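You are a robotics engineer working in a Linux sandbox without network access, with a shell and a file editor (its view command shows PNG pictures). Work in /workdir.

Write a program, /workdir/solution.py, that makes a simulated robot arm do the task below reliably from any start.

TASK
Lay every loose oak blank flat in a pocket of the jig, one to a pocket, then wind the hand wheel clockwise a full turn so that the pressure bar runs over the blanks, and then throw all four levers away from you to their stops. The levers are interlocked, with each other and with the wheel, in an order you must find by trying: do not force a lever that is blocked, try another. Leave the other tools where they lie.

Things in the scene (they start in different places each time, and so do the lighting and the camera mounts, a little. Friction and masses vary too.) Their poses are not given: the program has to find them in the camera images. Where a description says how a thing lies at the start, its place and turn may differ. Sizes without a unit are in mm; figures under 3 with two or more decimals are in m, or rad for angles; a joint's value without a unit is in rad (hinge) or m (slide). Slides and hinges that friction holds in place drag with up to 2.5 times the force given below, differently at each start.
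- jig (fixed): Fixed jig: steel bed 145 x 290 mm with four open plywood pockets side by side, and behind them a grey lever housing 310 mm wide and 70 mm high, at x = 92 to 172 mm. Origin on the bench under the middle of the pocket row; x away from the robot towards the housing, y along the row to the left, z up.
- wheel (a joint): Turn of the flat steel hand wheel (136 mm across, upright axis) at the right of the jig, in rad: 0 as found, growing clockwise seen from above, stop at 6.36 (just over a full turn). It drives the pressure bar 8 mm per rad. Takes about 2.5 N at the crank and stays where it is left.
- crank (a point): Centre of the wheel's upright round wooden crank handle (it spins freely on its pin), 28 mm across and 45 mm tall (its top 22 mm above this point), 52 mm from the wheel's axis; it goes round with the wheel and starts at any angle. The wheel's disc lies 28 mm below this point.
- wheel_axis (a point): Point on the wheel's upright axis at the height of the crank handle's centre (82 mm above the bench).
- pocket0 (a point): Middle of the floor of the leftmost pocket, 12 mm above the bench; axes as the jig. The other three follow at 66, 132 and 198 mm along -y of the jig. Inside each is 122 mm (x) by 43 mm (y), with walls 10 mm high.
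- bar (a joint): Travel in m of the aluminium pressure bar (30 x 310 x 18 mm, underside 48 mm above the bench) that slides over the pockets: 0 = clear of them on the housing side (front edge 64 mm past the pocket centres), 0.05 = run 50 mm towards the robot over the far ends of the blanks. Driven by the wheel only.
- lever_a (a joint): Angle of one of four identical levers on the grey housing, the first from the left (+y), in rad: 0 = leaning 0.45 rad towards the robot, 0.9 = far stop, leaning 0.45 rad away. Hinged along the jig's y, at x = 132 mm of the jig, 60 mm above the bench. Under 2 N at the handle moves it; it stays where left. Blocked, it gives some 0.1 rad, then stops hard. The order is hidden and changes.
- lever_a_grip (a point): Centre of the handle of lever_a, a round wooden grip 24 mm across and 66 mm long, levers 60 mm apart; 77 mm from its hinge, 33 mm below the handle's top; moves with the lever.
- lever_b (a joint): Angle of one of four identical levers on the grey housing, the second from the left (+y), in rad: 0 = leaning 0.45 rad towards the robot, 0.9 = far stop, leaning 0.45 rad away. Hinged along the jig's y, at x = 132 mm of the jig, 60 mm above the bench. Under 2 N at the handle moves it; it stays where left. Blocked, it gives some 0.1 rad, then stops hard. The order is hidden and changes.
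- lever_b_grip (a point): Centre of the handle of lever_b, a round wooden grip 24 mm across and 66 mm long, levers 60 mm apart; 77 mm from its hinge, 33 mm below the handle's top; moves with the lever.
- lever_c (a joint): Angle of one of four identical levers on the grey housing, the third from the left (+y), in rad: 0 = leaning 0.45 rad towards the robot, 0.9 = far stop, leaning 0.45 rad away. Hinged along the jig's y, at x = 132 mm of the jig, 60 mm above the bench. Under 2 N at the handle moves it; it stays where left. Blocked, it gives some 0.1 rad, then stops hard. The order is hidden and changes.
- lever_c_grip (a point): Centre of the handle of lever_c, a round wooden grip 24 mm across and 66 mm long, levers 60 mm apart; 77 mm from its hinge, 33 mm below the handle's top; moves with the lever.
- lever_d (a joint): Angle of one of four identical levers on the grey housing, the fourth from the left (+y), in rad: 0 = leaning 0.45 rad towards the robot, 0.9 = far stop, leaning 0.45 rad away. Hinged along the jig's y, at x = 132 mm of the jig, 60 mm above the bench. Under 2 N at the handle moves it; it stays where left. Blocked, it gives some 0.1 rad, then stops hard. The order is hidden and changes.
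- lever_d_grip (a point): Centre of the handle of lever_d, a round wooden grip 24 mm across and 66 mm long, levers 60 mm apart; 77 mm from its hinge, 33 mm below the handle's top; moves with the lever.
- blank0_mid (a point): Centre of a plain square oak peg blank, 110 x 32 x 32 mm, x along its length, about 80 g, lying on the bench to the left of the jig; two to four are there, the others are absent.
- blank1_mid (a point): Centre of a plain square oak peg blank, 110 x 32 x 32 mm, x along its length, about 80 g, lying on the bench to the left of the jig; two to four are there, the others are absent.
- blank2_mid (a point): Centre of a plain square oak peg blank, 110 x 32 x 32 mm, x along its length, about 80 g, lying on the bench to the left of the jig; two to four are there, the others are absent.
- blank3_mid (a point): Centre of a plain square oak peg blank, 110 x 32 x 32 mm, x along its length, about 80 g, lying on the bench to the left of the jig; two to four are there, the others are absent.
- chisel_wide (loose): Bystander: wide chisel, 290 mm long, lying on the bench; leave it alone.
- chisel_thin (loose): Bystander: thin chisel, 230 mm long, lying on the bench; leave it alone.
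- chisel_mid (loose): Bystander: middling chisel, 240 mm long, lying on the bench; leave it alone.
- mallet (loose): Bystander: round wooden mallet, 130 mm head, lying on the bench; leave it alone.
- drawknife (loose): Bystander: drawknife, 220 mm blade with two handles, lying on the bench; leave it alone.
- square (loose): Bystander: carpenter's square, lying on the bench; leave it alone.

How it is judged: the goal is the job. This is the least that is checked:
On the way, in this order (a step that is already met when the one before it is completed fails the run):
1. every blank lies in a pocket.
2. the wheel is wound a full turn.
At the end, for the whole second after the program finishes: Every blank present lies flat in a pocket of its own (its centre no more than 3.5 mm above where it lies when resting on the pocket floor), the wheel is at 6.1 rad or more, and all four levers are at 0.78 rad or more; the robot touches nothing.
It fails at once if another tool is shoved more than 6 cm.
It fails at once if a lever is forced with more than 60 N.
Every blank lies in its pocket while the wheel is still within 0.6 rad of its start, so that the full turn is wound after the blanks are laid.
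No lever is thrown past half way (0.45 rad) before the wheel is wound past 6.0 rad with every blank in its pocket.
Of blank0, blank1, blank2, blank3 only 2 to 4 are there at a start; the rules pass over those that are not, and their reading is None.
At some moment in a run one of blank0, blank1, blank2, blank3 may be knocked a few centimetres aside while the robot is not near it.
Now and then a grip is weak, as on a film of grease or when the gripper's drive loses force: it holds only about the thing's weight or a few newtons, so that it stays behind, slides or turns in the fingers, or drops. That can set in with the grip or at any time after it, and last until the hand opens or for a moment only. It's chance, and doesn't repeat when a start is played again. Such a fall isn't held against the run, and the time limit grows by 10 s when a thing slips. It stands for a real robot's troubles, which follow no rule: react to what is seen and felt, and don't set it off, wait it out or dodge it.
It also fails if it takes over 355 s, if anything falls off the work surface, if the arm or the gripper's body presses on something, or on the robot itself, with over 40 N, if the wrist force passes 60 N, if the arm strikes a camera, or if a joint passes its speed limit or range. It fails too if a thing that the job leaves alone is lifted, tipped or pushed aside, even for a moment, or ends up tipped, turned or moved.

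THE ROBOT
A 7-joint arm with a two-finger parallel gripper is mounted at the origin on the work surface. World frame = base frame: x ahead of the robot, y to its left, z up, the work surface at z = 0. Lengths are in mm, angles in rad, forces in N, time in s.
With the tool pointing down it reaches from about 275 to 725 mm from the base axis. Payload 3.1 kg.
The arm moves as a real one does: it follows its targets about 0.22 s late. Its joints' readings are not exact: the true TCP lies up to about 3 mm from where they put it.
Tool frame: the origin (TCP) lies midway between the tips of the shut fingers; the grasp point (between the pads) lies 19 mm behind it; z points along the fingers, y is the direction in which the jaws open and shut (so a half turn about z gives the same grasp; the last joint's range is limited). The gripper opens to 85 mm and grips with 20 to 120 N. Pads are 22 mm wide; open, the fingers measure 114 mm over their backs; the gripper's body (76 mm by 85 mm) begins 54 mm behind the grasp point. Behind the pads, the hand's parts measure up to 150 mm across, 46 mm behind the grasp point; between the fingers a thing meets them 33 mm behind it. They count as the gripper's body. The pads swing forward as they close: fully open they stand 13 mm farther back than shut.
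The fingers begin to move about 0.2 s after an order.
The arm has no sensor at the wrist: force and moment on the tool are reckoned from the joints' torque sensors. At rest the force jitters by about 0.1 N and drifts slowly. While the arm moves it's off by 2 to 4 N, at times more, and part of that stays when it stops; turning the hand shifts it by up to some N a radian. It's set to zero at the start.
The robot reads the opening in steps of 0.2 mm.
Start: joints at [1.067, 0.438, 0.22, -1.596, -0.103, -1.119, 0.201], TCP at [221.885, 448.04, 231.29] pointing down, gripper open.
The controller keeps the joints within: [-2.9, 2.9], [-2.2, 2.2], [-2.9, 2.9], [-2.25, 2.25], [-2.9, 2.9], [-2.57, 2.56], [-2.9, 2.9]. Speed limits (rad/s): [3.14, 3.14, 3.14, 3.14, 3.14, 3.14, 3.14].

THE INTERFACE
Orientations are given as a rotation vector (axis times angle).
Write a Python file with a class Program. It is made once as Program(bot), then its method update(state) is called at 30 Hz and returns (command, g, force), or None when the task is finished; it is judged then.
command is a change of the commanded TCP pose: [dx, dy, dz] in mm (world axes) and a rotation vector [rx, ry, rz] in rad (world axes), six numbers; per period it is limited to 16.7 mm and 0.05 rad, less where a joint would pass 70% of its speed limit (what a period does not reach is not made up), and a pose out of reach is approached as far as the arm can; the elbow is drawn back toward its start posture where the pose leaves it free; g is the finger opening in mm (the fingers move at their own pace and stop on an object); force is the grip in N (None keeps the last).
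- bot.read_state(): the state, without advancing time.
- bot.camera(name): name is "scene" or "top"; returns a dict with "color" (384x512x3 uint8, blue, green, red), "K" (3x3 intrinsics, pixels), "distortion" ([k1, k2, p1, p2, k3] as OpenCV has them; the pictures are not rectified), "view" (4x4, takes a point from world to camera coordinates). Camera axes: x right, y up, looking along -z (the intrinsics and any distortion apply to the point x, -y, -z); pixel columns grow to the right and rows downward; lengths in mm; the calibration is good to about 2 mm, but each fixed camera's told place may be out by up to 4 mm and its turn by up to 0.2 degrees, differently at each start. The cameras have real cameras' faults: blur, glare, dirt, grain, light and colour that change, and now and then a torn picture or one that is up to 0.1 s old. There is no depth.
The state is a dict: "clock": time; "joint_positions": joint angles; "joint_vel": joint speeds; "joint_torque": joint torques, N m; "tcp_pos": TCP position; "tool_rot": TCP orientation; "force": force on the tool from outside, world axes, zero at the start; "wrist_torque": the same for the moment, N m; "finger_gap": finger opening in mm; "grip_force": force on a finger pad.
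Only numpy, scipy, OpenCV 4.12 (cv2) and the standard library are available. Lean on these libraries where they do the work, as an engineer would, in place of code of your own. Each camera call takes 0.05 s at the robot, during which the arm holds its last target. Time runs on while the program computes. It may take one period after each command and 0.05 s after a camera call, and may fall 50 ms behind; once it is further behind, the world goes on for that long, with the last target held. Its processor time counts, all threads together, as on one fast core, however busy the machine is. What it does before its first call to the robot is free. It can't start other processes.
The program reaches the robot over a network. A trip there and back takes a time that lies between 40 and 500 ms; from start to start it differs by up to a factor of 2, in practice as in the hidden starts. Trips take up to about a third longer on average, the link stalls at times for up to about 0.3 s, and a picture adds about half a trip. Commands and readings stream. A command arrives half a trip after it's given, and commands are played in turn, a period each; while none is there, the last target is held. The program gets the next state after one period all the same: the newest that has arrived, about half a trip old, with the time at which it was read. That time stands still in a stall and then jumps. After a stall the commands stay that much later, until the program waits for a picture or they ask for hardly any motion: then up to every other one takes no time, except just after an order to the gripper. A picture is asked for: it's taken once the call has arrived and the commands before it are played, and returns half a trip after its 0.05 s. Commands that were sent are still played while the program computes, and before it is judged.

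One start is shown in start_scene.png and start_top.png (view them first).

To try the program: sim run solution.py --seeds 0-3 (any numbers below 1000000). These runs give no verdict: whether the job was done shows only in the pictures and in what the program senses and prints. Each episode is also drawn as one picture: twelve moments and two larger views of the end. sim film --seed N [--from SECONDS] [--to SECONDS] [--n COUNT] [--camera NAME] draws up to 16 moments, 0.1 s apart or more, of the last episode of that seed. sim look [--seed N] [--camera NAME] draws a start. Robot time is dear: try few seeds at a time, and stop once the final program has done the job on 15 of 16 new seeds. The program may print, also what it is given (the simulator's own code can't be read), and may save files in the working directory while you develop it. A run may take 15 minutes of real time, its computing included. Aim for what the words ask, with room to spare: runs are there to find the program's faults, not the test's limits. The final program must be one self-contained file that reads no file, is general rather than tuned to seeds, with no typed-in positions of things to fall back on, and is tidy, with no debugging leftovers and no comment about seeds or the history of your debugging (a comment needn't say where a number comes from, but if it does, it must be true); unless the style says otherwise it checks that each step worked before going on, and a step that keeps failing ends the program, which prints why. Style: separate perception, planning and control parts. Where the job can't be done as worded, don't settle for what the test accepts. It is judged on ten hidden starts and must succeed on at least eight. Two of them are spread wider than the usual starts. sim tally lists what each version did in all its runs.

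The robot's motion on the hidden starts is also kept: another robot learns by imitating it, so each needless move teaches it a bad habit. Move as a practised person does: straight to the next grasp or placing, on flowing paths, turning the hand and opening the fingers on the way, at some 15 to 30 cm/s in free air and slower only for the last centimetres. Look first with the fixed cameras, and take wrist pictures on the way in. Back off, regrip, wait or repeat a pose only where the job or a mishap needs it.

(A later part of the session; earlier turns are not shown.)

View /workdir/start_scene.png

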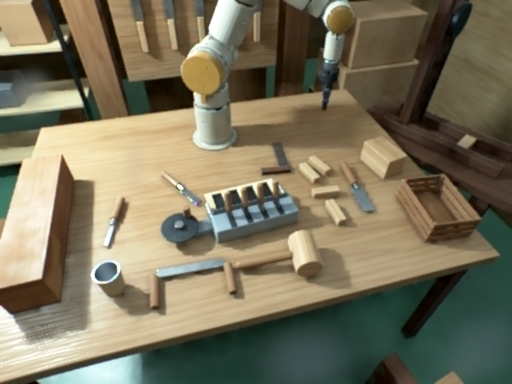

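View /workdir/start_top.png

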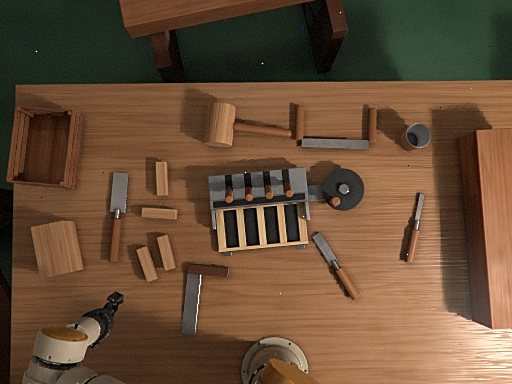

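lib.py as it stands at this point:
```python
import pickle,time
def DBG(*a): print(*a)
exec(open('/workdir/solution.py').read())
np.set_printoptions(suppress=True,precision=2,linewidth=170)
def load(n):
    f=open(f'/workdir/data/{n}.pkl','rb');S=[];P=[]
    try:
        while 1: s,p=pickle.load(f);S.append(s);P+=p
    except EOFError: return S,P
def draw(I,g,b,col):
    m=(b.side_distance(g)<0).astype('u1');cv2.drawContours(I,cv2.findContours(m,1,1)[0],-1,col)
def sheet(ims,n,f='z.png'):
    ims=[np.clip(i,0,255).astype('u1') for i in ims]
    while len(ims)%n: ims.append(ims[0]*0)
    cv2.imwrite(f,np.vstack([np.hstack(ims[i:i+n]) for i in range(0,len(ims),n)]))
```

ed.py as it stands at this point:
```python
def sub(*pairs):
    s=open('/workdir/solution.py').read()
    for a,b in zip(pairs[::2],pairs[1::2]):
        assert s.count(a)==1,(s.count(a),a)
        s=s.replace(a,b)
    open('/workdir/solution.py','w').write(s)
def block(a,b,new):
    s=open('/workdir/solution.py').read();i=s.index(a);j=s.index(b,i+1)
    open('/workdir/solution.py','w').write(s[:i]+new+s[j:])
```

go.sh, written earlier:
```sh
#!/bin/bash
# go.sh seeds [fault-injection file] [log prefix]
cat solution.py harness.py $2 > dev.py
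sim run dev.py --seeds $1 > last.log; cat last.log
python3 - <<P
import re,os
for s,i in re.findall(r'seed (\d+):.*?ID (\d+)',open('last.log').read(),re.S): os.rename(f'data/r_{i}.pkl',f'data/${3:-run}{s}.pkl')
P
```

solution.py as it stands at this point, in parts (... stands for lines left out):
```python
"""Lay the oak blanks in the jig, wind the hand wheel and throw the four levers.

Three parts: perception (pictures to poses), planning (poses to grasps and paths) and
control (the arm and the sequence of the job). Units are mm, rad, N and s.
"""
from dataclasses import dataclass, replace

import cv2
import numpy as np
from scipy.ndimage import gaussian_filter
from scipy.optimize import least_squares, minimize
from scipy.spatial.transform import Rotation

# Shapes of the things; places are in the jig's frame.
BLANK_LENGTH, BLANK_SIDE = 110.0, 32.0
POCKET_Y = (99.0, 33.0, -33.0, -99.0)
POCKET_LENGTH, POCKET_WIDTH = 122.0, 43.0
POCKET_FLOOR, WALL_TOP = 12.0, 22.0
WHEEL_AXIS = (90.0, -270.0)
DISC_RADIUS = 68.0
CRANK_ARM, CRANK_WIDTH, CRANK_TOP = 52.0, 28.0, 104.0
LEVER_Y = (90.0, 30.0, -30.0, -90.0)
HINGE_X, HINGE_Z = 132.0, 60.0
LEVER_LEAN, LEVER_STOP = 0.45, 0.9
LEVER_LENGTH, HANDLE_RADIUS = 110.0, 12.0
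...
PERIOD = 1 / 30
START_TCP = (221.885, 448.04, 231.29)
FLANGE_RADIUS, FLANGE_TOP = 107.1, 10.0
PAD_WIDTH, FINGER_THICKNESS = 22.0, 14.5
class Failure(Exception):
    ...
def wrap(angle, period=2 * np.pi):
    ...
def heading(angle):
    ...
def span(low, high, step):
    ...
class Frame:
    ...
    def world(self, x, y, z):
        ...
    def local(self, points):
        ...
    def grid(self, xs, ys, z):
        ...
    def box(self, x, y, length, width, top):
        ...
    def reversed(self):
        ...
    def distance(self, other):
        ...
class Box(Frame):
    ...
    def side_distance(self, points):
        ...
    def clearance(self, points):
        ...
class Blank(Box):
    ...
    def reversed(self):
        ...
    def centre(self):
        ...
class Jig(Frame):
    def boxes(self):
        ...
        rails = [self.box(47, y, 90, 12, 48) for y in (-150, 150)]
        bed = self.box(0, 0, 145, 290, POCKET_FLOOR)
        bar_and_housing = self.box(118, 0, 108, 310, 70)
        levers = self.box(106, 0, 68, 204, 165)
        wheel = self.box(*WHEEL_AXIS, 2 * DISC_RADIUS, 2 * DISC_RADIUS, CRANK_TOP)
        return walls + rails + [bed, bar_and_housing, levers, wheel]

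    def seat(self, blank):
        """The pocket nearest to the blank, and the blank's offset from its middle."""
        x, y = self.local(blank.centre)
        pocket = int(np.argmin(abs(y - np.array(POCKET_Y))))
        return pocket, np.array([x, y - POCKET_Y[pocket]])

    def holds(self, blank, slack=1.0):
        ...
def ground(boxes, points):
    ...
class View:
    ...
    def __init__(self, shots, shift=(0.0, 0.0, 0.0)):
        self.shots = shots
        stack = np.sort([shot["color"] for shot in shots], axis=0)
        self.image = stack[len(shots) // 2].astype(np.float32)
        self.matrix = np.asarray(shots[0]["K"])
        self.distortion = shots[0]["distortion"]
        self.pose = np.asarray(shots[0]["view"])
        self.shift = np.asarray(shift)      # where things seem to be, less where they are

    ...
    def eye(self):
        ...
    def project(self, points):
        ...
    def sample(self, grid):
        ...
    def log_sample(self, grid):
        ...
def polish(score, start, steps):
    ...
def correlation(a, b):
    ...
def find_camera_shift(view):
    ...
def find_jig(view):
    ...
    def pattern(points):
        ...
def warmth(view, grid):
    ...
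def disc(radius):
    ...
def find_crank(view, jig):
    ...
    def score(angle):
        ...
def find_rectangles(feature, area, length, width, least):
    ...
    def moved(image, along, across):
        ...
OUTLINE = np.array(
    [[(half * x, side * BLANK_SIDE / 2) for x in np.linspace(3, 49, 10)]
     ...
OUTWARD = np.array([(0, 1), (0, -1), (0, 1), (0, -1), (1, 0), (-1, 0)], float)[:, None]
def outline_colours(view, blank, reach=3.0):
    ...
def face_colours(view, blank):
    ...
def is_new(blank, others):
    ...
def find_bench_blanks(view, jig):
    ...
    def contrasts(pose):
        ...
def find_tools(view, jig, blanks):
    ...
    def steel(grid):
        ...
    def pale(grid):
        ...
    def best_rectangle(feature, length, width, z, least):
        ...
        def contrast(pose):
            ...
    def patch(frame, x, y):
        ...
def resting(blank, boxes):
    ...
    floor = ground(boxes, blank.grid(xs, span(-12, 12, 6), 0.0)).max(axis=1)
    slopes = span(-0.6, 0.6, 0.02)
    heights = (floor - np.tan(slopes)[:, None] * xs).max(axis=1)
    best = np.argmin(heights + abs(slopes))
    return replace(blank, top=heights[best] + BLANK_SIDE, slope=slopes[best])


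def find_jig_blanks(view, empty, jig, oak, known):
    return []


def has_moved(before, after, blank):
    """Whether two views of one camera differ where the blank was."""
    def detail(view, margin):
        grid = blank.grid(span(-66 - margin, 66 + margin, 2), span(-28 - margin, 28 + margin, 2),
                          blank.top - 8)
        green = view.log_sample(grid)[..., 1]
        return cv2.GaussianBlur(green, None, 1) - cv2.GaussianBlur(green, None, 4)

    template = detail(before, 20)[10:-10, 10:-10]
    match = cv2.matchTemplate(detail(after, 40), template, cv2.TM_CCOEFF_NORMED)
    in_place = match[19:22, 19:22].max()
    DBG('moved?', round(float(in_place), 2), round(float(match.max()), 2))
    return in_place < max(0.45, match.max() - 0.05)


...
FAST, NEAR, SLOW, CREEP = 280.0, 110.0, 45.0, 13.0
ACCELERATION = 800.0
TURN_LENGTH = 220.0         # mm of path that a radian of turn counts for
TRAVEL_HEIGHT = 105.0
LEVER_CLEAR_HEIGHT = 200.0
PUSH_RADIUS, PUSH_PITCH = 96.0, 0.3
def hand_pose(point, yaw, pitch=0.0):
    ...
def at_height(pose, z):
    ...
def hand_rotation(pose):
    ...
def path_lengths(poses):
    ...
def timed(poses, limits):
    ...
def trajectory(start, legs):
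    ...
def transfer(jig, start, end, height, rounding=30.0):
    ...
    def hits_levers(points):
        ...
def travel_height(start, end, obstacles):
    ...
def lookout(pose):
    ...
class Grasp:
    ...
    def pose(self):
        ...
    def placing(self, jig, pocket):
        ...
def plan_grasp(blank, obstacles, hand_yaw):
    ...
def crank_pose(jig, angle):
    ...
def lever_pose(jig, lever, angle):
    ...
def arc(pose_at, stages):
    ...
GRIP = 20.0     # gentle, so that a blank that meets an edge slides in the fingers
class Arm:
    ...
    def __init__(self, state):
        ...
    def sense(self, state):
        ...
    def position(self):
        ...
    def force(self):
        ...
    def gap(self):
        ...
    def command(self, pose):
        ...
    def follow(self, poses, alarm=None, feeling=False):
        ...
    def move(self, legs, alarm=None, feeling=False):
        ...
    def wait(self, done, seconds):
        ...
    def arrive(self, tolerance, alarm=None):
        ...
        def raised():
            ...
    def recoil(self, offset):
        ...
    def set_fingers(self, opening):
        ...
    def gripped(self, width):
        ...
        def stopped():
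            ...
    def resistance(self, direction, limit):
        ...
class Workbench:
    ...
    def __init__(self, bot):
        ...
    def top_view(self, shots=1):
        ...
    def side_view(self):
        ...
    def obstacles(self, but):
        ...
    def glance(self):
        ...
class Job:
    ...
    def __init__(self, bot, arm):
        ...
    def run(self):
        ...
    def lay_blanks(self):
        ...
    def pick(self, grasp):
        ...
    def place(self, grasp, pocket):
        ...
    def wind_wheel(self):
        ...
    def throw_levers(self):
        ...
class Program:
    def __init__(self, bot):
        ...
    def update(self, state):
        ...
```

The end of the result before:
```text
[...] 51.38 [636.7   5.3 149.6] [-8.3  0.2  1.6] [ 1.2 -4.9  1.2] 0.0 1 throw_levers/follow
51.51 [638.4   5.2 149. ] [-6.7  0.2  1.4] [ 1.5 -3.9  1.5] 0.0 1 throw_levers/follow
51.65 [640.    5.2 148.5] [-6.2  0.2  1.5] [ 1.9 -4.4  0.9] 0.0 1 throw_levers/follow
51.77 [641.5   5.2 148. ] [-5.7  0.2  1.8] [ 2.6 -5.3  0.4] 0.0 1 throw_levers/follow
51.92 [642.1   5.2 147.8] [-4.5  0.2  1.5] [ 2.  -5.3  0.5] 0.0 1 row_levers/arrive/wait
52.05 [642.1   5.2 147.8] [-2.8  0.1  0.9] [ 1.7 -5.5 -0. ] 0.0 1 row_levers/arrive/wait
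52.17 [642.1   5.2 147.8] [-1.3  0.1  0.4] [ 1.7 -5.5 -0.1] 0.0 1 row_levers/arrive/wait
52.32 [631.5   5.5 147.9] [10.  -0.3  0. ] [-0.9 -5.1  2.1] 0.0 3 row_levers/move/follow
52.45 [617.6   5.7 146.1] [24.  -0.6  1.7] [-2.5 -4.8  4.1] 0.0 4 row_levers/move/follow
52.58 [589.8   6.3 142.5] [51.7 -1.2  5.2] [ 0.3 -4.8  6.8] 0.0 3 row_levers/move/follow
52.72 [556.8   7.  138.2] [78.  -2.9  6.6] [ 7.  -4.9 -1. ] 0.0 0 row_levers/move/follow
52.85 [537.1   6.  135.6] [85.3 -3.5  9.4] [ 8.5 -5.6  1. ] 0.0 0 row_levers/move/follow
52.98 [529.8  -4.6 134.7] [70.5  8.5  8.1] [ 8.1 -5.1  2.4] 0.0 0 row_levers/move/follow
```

```bash
cd /workdir; cat > f_collect.py <<'E'

def _run(self):
    arm,bench,jig=self.arm,self.bench,self.jig
    rng=np.random.default_rng(int(jig.x*100))
    for k,b in enumerate(list(bench.loose)):
        g=plan_grasp(b,bench.obstacles(b),arm.target[3]);bench.loose.remove(b)
        m=yield from self.pick(g)
        p=g.placing(jig,3)
        if k: p=hand_pose(jig.world(rng.uniform(-15,0),(-25,60,140)[k-1]+rng.uniform(-15,15),105),jig.yaw+rng.uniform(-.4,.4))
        DBG(m,jig.local(p),p[3]-jig.yaw)
        yield from arm.move(transfer(jig,arm.target,p,105)+([(at_height(p,50),FAST,0),(p,SLOW,0)] if k==0 else []))
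        yield from arm.arrive(2.)
        arm.opening=46
        yield from arm.wait(lambda:arm.gap>42,1)
        l=lookout(arm.target)
        yield from arm.move([(at_height(arm.target,130),FAST,40),(l,FAST,0)])
        yield from arm.arrive(10.)
        bench.top_view(3)
Job.run=_run
E
./go.sh 4,9,11 f_collect.py col | cut -c1-150 | grep -v '^  printed'
cat > t4.py <<'E'
from lib import *
ims=[]
for n in('run0','col4','col9','col11'):
    S,P=load(n);v=View([p[2] for p in P[:3]]);v.shift=find_camera_shift(v);j=find_jig(v)
    Q=[p[2] for p in P[4:] if p[1]=='top' and 'glance' not in p[3]][:4] if n=='run0' else [p[2] for p in P[4:] if p[1]=='top' and 'pick' not in p[3]][::3]
    for q in Q: ims.append(View([q],v.shift).sample(j.grid(-span(-130,130,1),-span(-250,180,1),44.)))
sheet(ims,4)
E
python3 t4.py
```

View /workdir/z.png

```text
seed 4: ran (39.38 s, 0.36 s of it while the program computed)
  peaks (forces smoothed over 0.04 s; joint_speed as a share of its limit): {'wrist_N': 24.13, 'joint_speed': 0.53}
    ID 735248
    3.3 moved? 0.97 0.97
    5.4 None ((-2.39e-14), (-99.00)) 0.0
    13.9 moved? 0.97 0.97
    15.6 None ((-5.99), (-23.22)) 0.34
    23.2 moved? 0.92 0.92
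    24.9 None ((-14.66), (71.59)) -0.31
    31.5 moved? 0.99 0.99
    33.2 None ((-2.65), (128.28)) 0.24
seed 9: ran (43.21 s, 0.39 s of it while the program computed)
  peaks (forces smoothed over 0.04 s; joint_speed as a share of its limit): {'wrist_N': 23.28, 'joint_speed': 0.44}
    ID 623972
    3.9 moved? 0.69 0.69
    5.7 None ((-2.08e-14), (-99.0)) 0.0
    14.8 moved? 0.78 0.78
    16.6 None ((-12.80), (-27.48)) 0.29
    24.4 moved? 0.98 0.98
    26.3 None ((-5.63), (53.97)) 0.34
    34.1 moved? 0.94 0.94
    35.9 None ((-2.98), (125.56)) -0.39
seed 11: ran (41.51 s, 0.35 s of it while the program computed)
  peaks (forces smoothed over 0.04 s; joint_speed as a share of its limit): {'wrist_N': 15.54, 'joint_speed': 0.45}
    ID 861725
    3.5 moved? 0.95 0.95
    5.2 None ((-1.59e-14), (-98.99)) 0.0
    14.3 moved? 0.88 0.9
    16.1 None ((-14.99), (-30.62)) 0.32
    24.2 moved? 0.99 0.99
    26.0 None ((-0.30), (55.04)) -0.03
    33.6 moved? 0.96 0.96
    35.4 None ((-8.32), (125.14)) -0.31
seed 4 drawn, picture: /workdir/pics/film_40_4.png
seed 9 drawn, picture: /workdir/pics/film_40_9.png
seed 11 drawn, picture: /workdir/pics/film_40_11.png
3 run
```

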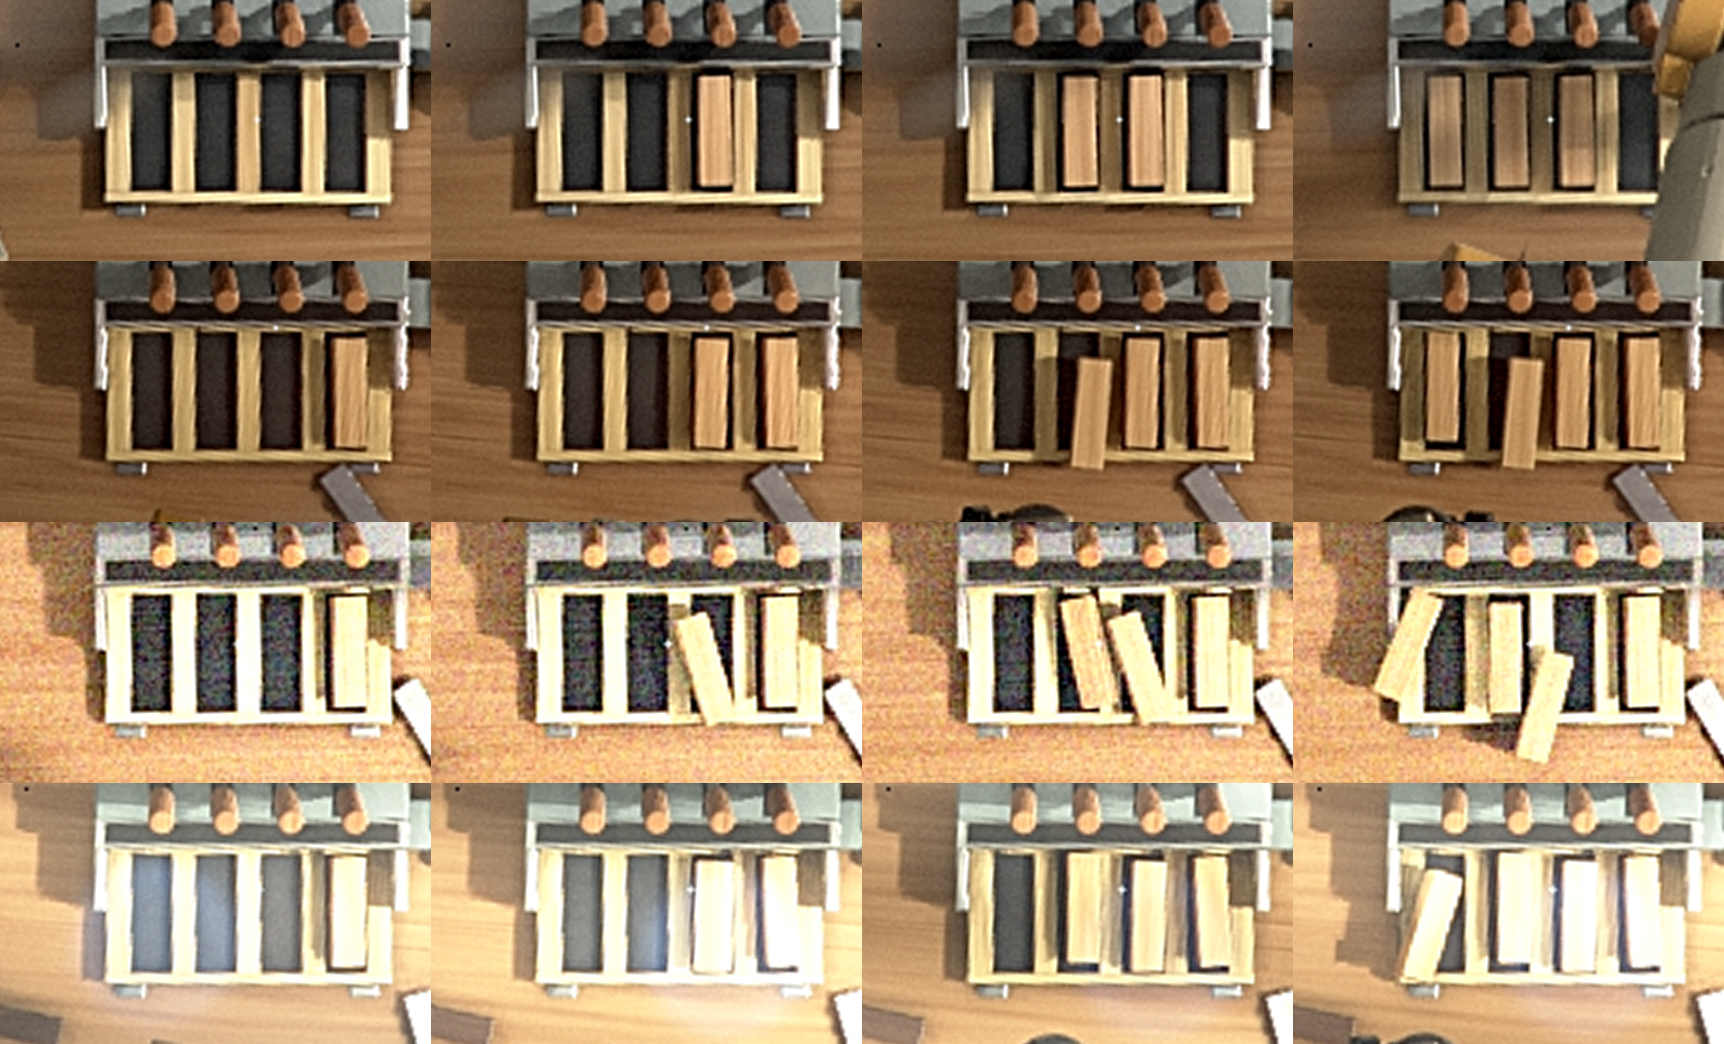

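```bash
cd /workdir; python3 - <<'E'
from ed import *
block('def find_jig_blanks','def has_moved','''class JigInspection:
    """Blanks on and about the jig, where they are as pale as the plywood.

    They show by hiding the dark pocket floors and by edges that the empty jig did not have.
    """

    def __init__(self, view, empty, jig):
        self.view, self.empty, self.jig = view.blurred(), empty.blurred(), jig
        walls = jig.grid(span(-55, 45, 5), np.array([-132.0, -66, 0, 66, 132]), WALL_TOP)
        strip = jig.grid(span(76, 84, 4), span(-135, 135, 5), 66.0)     # dark top of the bar
        self.pale = np.percentile(view.sample(walls)[..., 2], 60)
        self.dark = np.percentile(view.sample(strip)[..., 2], 30)

    def lightness(self, grid):
        """1 on lit wood, 0 on a pocket floor."""
        level = (self.view.sample(grid)[..., 2] - self.dark) / max(self.pale - self.dark, 1.0)
        return np.clip((level - 0.3) / 0.3, 0, 1)

    def on_floor(self, grid):
        """Where, in the empty jig, the camera sees a pocket floor behind the points."""
        eye = self.view.eye
        x, y = self.jig.local(eye + (grid - eye) * (WALL_TOP - eye[2]) / (grid[..., 2:] - eye[2]))
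        off_middle = abs(y[..., None] - np.array(POCKET_Y)).min(axis=-1)
        return (abs(x) < POCKET_LENGTH / 2 - 2) & (off_middle < POCKET_WIDTH / 2 - 2)

    def cover(self, grid):
        """Positive where wood hides a floor, negative where it is dark."""
        light = self.lightness(grid)
        return self.on_floor(grid) * light - 1.5 * (1 - light)

    @staticmethod
    def new_edge(step, former_step):
        """How clear (0 to 1) a step in log colour is, so far as it was not there before."""
        now, before = (s / np.sqrt((s * s).sum(axis=-1, keepdims=True) + 0.1)
                       for s in (step, former_step))
        return np.minimum(np.linalg.norm(now, axis=-1), np.linalg.norm(now - before, axis=-1))

    def score(self, blank):
        now, before = (np.subtract(*outline_colours(view, blank, 2.5)).reshape(-1, 5, 3).mean(1)
                       for view in (self.view, self.empty))
        face = blank.grid(span(-50, 50, 5), span(-11, 11, 5.5), blank.top)
        colours = self.view.log_sample(face)[..., 1:]
        unevenness = abs(colours - colours.mean(axis=(0, 1))).mean()
        return (self.new_edge(now, before).mean() + 0.3 * np.maximum(now[:, 2], 0).mean()
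                + 0.4 * self.cover(face).mean() - 2 * unevenness)

    def fit(self, guess):
        """The blank that fits best near the guess, and its score."""
        def at(pose):
            return replace(guess, x=pose[0], y=pose[1], yaw=pose[2])

        pose, score = polish(lambda p: self.score(at(p)), (guess.x, guess.y, guess.yaw),
                             (3, 3, 0.04))
        return at(pose), score

    def blank_in(self, pocket):
        """The blank that lies within the pocket's walls, or None."""
        blank, score = self.fit(self.jig.seated(pocket))
        DBG('pocket', pocket, self.jig.seat(blank)[1], blank.yaw - self.jig.yaw, score)
        return blank if score > 0.65 and self.jig.holds(blank) else None

    def guesses(self):
        xs, ys = span(-180, 180, 3), span(-240, 300, 3)
        area = self.jig.grid(xs, ys, 48.0)
        slopes = [np.gradient(view.log_sample(area), 0.5, axis=(0, 1))
                  for view in (self.view, self.empty)]
        rough = np.tanh(np.hypot(*slopes[0])[..., 1])
        inner = 0.4 * self.cover(area) - rough
        maps, yaws = [], np.arange(0, np.pi, np.pi / 36)
        for yaw in yaws:
            x, y = np.abs(Frame(yaw=yaw).local(Frame().grid(span(-60, 60, 3), span(-60, 60, 3), 0)))
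            x, y = x - BLANK_LENGTH / 2, y - BLANK_SIDE / 2
            c, s = np.cos(yaw), np.sin(yaw)
            ends = self.new_edge(*(c * dx + s * dy for dx, dy in slopes))
            sides = self.new_edge(*(c * dy - s * dx for dx, dy in slopes))
            terms = [(inner, (x < -4) & (y < -4)), (ends / 3, (abs(x) < 2) & (y < -3)),
                     (sides * 2 / 3, (abs(y) < 2) & (x < -3))]
            maps.append(sum(cv2.filter2D(image, -1, mask / mask.sum()) for image, mask in terms))
        maps = np.array(maps)
        peaks = np.argwhere(maps == maximum_filter(maps, 5, mode="wrap"))
        peaks = peaks[np.argsort(-maps[tuple(peaks.T)])[:16]]
        return [Blank(*area[i, j, :2], self.jig.yaw + yaws[k], top=48.0) for k, i, j in peaks]

    def search(self, count, known, tools):
        """Up to count blanks besides the known ones, however they lie."""
        found = []
        for blank, score in sorted(map(self.fit, self.guesses()), key=lambda fit: -fit[1]):
            if len(found) >= count or score < 0.25 or not is_new(blank, known + found):
                continue
            DBG('on jig', self.jig.seat(blank), wrap(blank.yaw - self.jig.yaw, np.pi), score)
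            rested = resting(blank, self.jig.boxes() + tools + known + found)
            eye = self.view.eye
            x, y, _ = eye + (blank.centre - eye) * (eye[2] - rested.top) / (eye[2] - blank.top)
            found.append(self.fit(replace(rested, x=x, y=y))[0])
        return found


''')
sub('import gaussian_filter','import gaussian_filter, maximum_filter',
'''    @property
    def eye''','''    def blurred(self):
        view = copy(self)
        view.image = cv2.GaussianBlur(self.image, None, 0.6)
        return view

    @property
    def eye''','from dataclasses','from copy import copy\nfrom dataclasses',
'''    def seat(self''','''    def seated(self, pocket):
        """A blank in the middle of the pocket."""
        x, y, _ = self.world(0.0, POCKET_Y[pocket], 0.0)
        return Blank(x, y, self.yaw, top=POCKET_FLOOR + BLANK_SIDE)

    def seat(self''','        self.shots = shots\n','')
E
cat > t4.py <<'E'
from lib import *
ims=[]
for n in('run0','col4','col9','col11'):
    S,P=load(n);v=View([p[2] for p in P[:3]]);v.shift=find_camera_shift(v);j=find_jig(v)
    if n=='run0': Q=[[p[2]] for p in P[4:] if p[1]=='top' and 'glance' not in p[3]][:4]
    else: Q=[p[2] for p in P[4:] if p[1]=='top' and 'pick' not in p[3]];Q=[Q[i:i+3] for i in range(0,12,3)]
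    for q in Q:
        w=View(q,v.shift);g=j.grid(-span(-130,130,1),-span(-250,180,1),44.);I=w.sample(g).clip(0,255).astype('u1')
        t=time.time();K=find_bench_blanks(w,j);B=JigInspection(w,v,j).search(6,K,[]);print(n,len(K),len(B),np.array([(b.top,b.slope) for b in B]).ravel(),round(time.time()-t,2))
        for b in B: draw(I,g,b,(255,0,0))
        for k in range(4):
            b=JigInspection(View(q[:1],v.shift),v,j).blank_in(k)
            if b: draw(I,g,b,(0,200,0))
        ims.append(I)
sheet(ims,4)
E
python3 t4.py | sed -E 's/(\.[0-9][0-9])[0-9]+/\1/g' | awk '!/^pocket/ || $NF>0.2'
```

View /workdir/z.png

```text
on jig (0, array([-66.83, 196.47])) 0.62 0.61
on jig (0, array([-181.74,  178.36])) -1.22 0.37
on jig (0, array([-154.69,  193.87])) -1.27 0.25
run0 0 3 [32.  0. 32.  0. 32.  0.] 0.9
on jig (2, array([-0.49,  0.43])) -0.00 1.68
run0 0 1 [44.  0.] 0.94
pocket 2 [-0.54 -0.04] -0.00 1.67
on jig (2, array([-0.56,  0.38])) -0.00 1.67
on jig (1, array([-0.86,  0.2 ])) 0.00 1.65
on jig (1, array([ -2.87, -27.94])) 0.00 0.32
run0 1 3 [44.    0.   44.    0.   67.83  0.26] 0.93
pocket 1 [-0.89  0.02] 0.00 1.65
pocket 2 [-0.53  0.07] -0.00 1.67
on jig (0, array([-0.36, -0.24])) 0.00 1.54
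on jig (1, array([-0.92,  0.62])) -0.00 1.42
on jig (2, array([-0.67,  0.55])) 0.00 1.35
on jig (3, array([  73.45, -131.87])) -0.33 0.49
on jig (1, array([-177.19,   13.  ])) -0.13 0.37
on jig (3, array([131.62, -62.54])) -0.44 0.33
run0 0 6 [ 44.   0.  44.   0.  44.   0. 136.   0.  32.   0. 102.   0.] 1.11
pocket 0 [-0.44 -0.34] -0.00 1.54
pocket 1 [-1.03  0.42] -0.00 1.42
pocket 2 [-0.64  0.13] -0.00 1.35
on jig (3, array([-0.7 ,  0.14])) -0.00 1.47
on jig (1, array([-196.47,  -32.95])) -0.21 0.69
on jig (0, array([-182.82,   -9.58])) -0.27 0.45
col4 3 3 [44.  0. 32.  0. 32.  0.] 1.06
pocket 3 [-0.74 -0.37] 0.00 1.47
on jig (2, array([-0.88,  2.48])) -0.01 1.62
on jig (3, array([-0.57,  0.15])) -0.00 1.41
on jig (0, array([-190.15,  -22.52])) -0.08 0.63
on jig (0, array([-188.5 ,   69.67])) -0.03 0.38
on jig (1, array([-179.09,    0.83])) -0.08 0.35
col4 2 5 [44.  0. 44.  0. 32.  0. 32.  0. 32.  0.] 1.08
pocket 2 [-0.89  2.19] -0.01 1.62
pocket 3 [-0.76 -0.42] -0.00 1.40
on jig (2, array([-0.87,  2.62])) -0.01 1.63
on jig (3, array([-0.58,  0.1 ])) -0.00 1.41
on jig (1, array([-21.35, -13.59])) -0.11 1.32
on jig (0, array([-191.5 ,   44.92])) 0.16 0.49
on jig (0, array([-173.36,   86.21])) 0.03 0.33
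on jig (1, array([-191.15,    5.7 ])) 0.06 0.28
col4 1 6 [44.  0. 44.  0. 54.  0. 32.  0. 32.  0. 32.  0.] 1.06
pocket 1 [-21.56 -13.75] -0.10 1.31
pocket 2 [-0.91  2.3 ] -0.01 1.64
pocket 3 [-0.73 -0.36] -0.00 1.41
on jig (2, array([-0.85,  2.79])) -0.01 1.63
on jig (0, array([ 2.08, -0.1 ])) 0.00 1.54
on jig (3, array([-0.66,  0.17])) 3.87e-05 1.41
on jig (1, array([-21.48, -13.7 ])) -0.11 1.31
on jig (0, array([ 7.89, 32.55])) 0.01 0.41
on jig (0, array([-178.46,   35.49])) -0.74 0.39
col4 0 6 [44.    0.   44.    0.   44.    0.   54.    0.   68.95  0.28 32.    0.  ] 0.97
pocket 0 [1.83 0.37] -0.00 1.55
pocket 1 [-21.92 -13.8 ] -0.11 1.30
pocket 2 [-0.7   2.28] -0.01 1.64
pocket 3 [-0.52 -0.32] 0.00 1.40
on jig (3, array([ 0.73, -0.03])) -0.00 1.52
on jig (0, array([127.59, 181.35])) -1.54 0.32
col9 3 2 [44.    0.   51.27  0.34] 0.87
pocket 3 [ 0.81 -0.66] -0.00 1.52
on jig (3, array([0.54, 0.13])) -0.00 1.51
on jig (2, array([-15.27,   7.95])) 0.27 1.24
on jig (0, array([118.7 , 180.78])) -1.53 0.28
col9 2 3 [44.  0. 54.  0. 32.  0.] 0.95
pocket 2 [-14.98   7.54] 0.27 1.24
pocket 3 [ 0.89 -0.6 ] -0.01 1.52
on jig (3, array([ 0.57, -0.01])) -0.01 1.51
on jig (1, array([ 0.16, -8.79])) 0.19 1.29
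on jig (2, array([-14.32,   5.35])) 0.31 1.24
on jig (1, array([-164.15,  -10.44])) 1.53 0.38
on jig (0, array([126.79, 181.87])) -1.55 0.28
col9 1 5 [44.    0.   52.71 -0.16 54.    0.   32.    0.   32.    0.  ] 0.94
pocket 1 [-0.22 -7.94] 0.16 1.28
pocket 2 [-23.36   2.14] 0.26 0.95
pocket 3 [ 0.76 -0.7 ] -0.00 1.52
on jig (3, array([ 0.61, -0.05])) -0.00 1.51
on jig (1, array([-4.71,  2.38])) 0.00 1.42
on jig (2, array([-54.1 ,  30.62])) -0.26 0.96
on jig (0, array([ 5.95, 35.79])) -0.42 0.89
on jig (0, array([  0.39, -32.62])) 0.00 0.47
on jig (1, array([-112.74,   18.45])) 1.26 0.31
col9 0 6 [44.  0. 44.  0. 54.  0. 80.  0. 54.  0. 32.  0.] 0.97
pocket 1 [-2.02  2.06] 0.00 1.46
pocket 3 [ 0.78 -0.68] -0.01 1.52
on jig (3, array([0.26, 0.84])) -0.00 1.43
on jig (2, array([-181.58,   23.75])) -1.48 0.28
on jig (0, array([-192.27,  -27.02])) -0.16 0.25
col11 3 3 [44.  0. 32.  0. 32.  0.] 1.05
pocket 3 [0.04 0.23] -0.00 1.40
on jig (3, array([ 0.56, -0.22])) 0.00 1.30
on jig (2, array([-0.37,  0.26])) -0.01 1.21
on jig (2, array([-87.54,  -8.56])) 0.24 0.25
col11 2 3 [44.    0.   44.    0.   59.34  0.48] 0.95
pocket 2 [-0.3  -0.16] -0.01 1.14
pocket 3 [ 0.35 -0.69] 0.00 1.29
on jig (3, array([ 0.59, -0.26])) 0.00 1.35
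on jig (2, array([-0.44, -2.32])) -0.04 1.27
on jig (1, array([ 5.59, -4.7 ])) 0.00 1.14
col11 1 3 [44.  0. 44.  0. 44.  0.] 0.92
pocket 1 [ 5.58 -4.73] -0.00 1.19
pocket 2 [-0.36 -2.51] -0.03 1.32
pocket 3 [ 0.6  -1.32] 0.03 1.37
on jig (3, array([ 0.52, -0.19])) 0.00 1.30
on jig (0, array([-11.57,  10.85])) -0.30 1.16
on jig (2, array([-0.39, -0.92])) -0.01 1.11
on jig (1, array([ 5.63, -5.61])) 0.00 1.02
col11 0 4 [44.  0. 54.  0. 44.  0. 44.  0.] 0.87
pocket 0 [-11.18  12.71] -0.22 1.13
pocket 1 [ 5.44 -5.56] -0.00 1.03
pocket 2 [-0.25 -0.99] 0.00 1.13
pocket 3 [ 0.36 -0.67] 0.00 1.29
```

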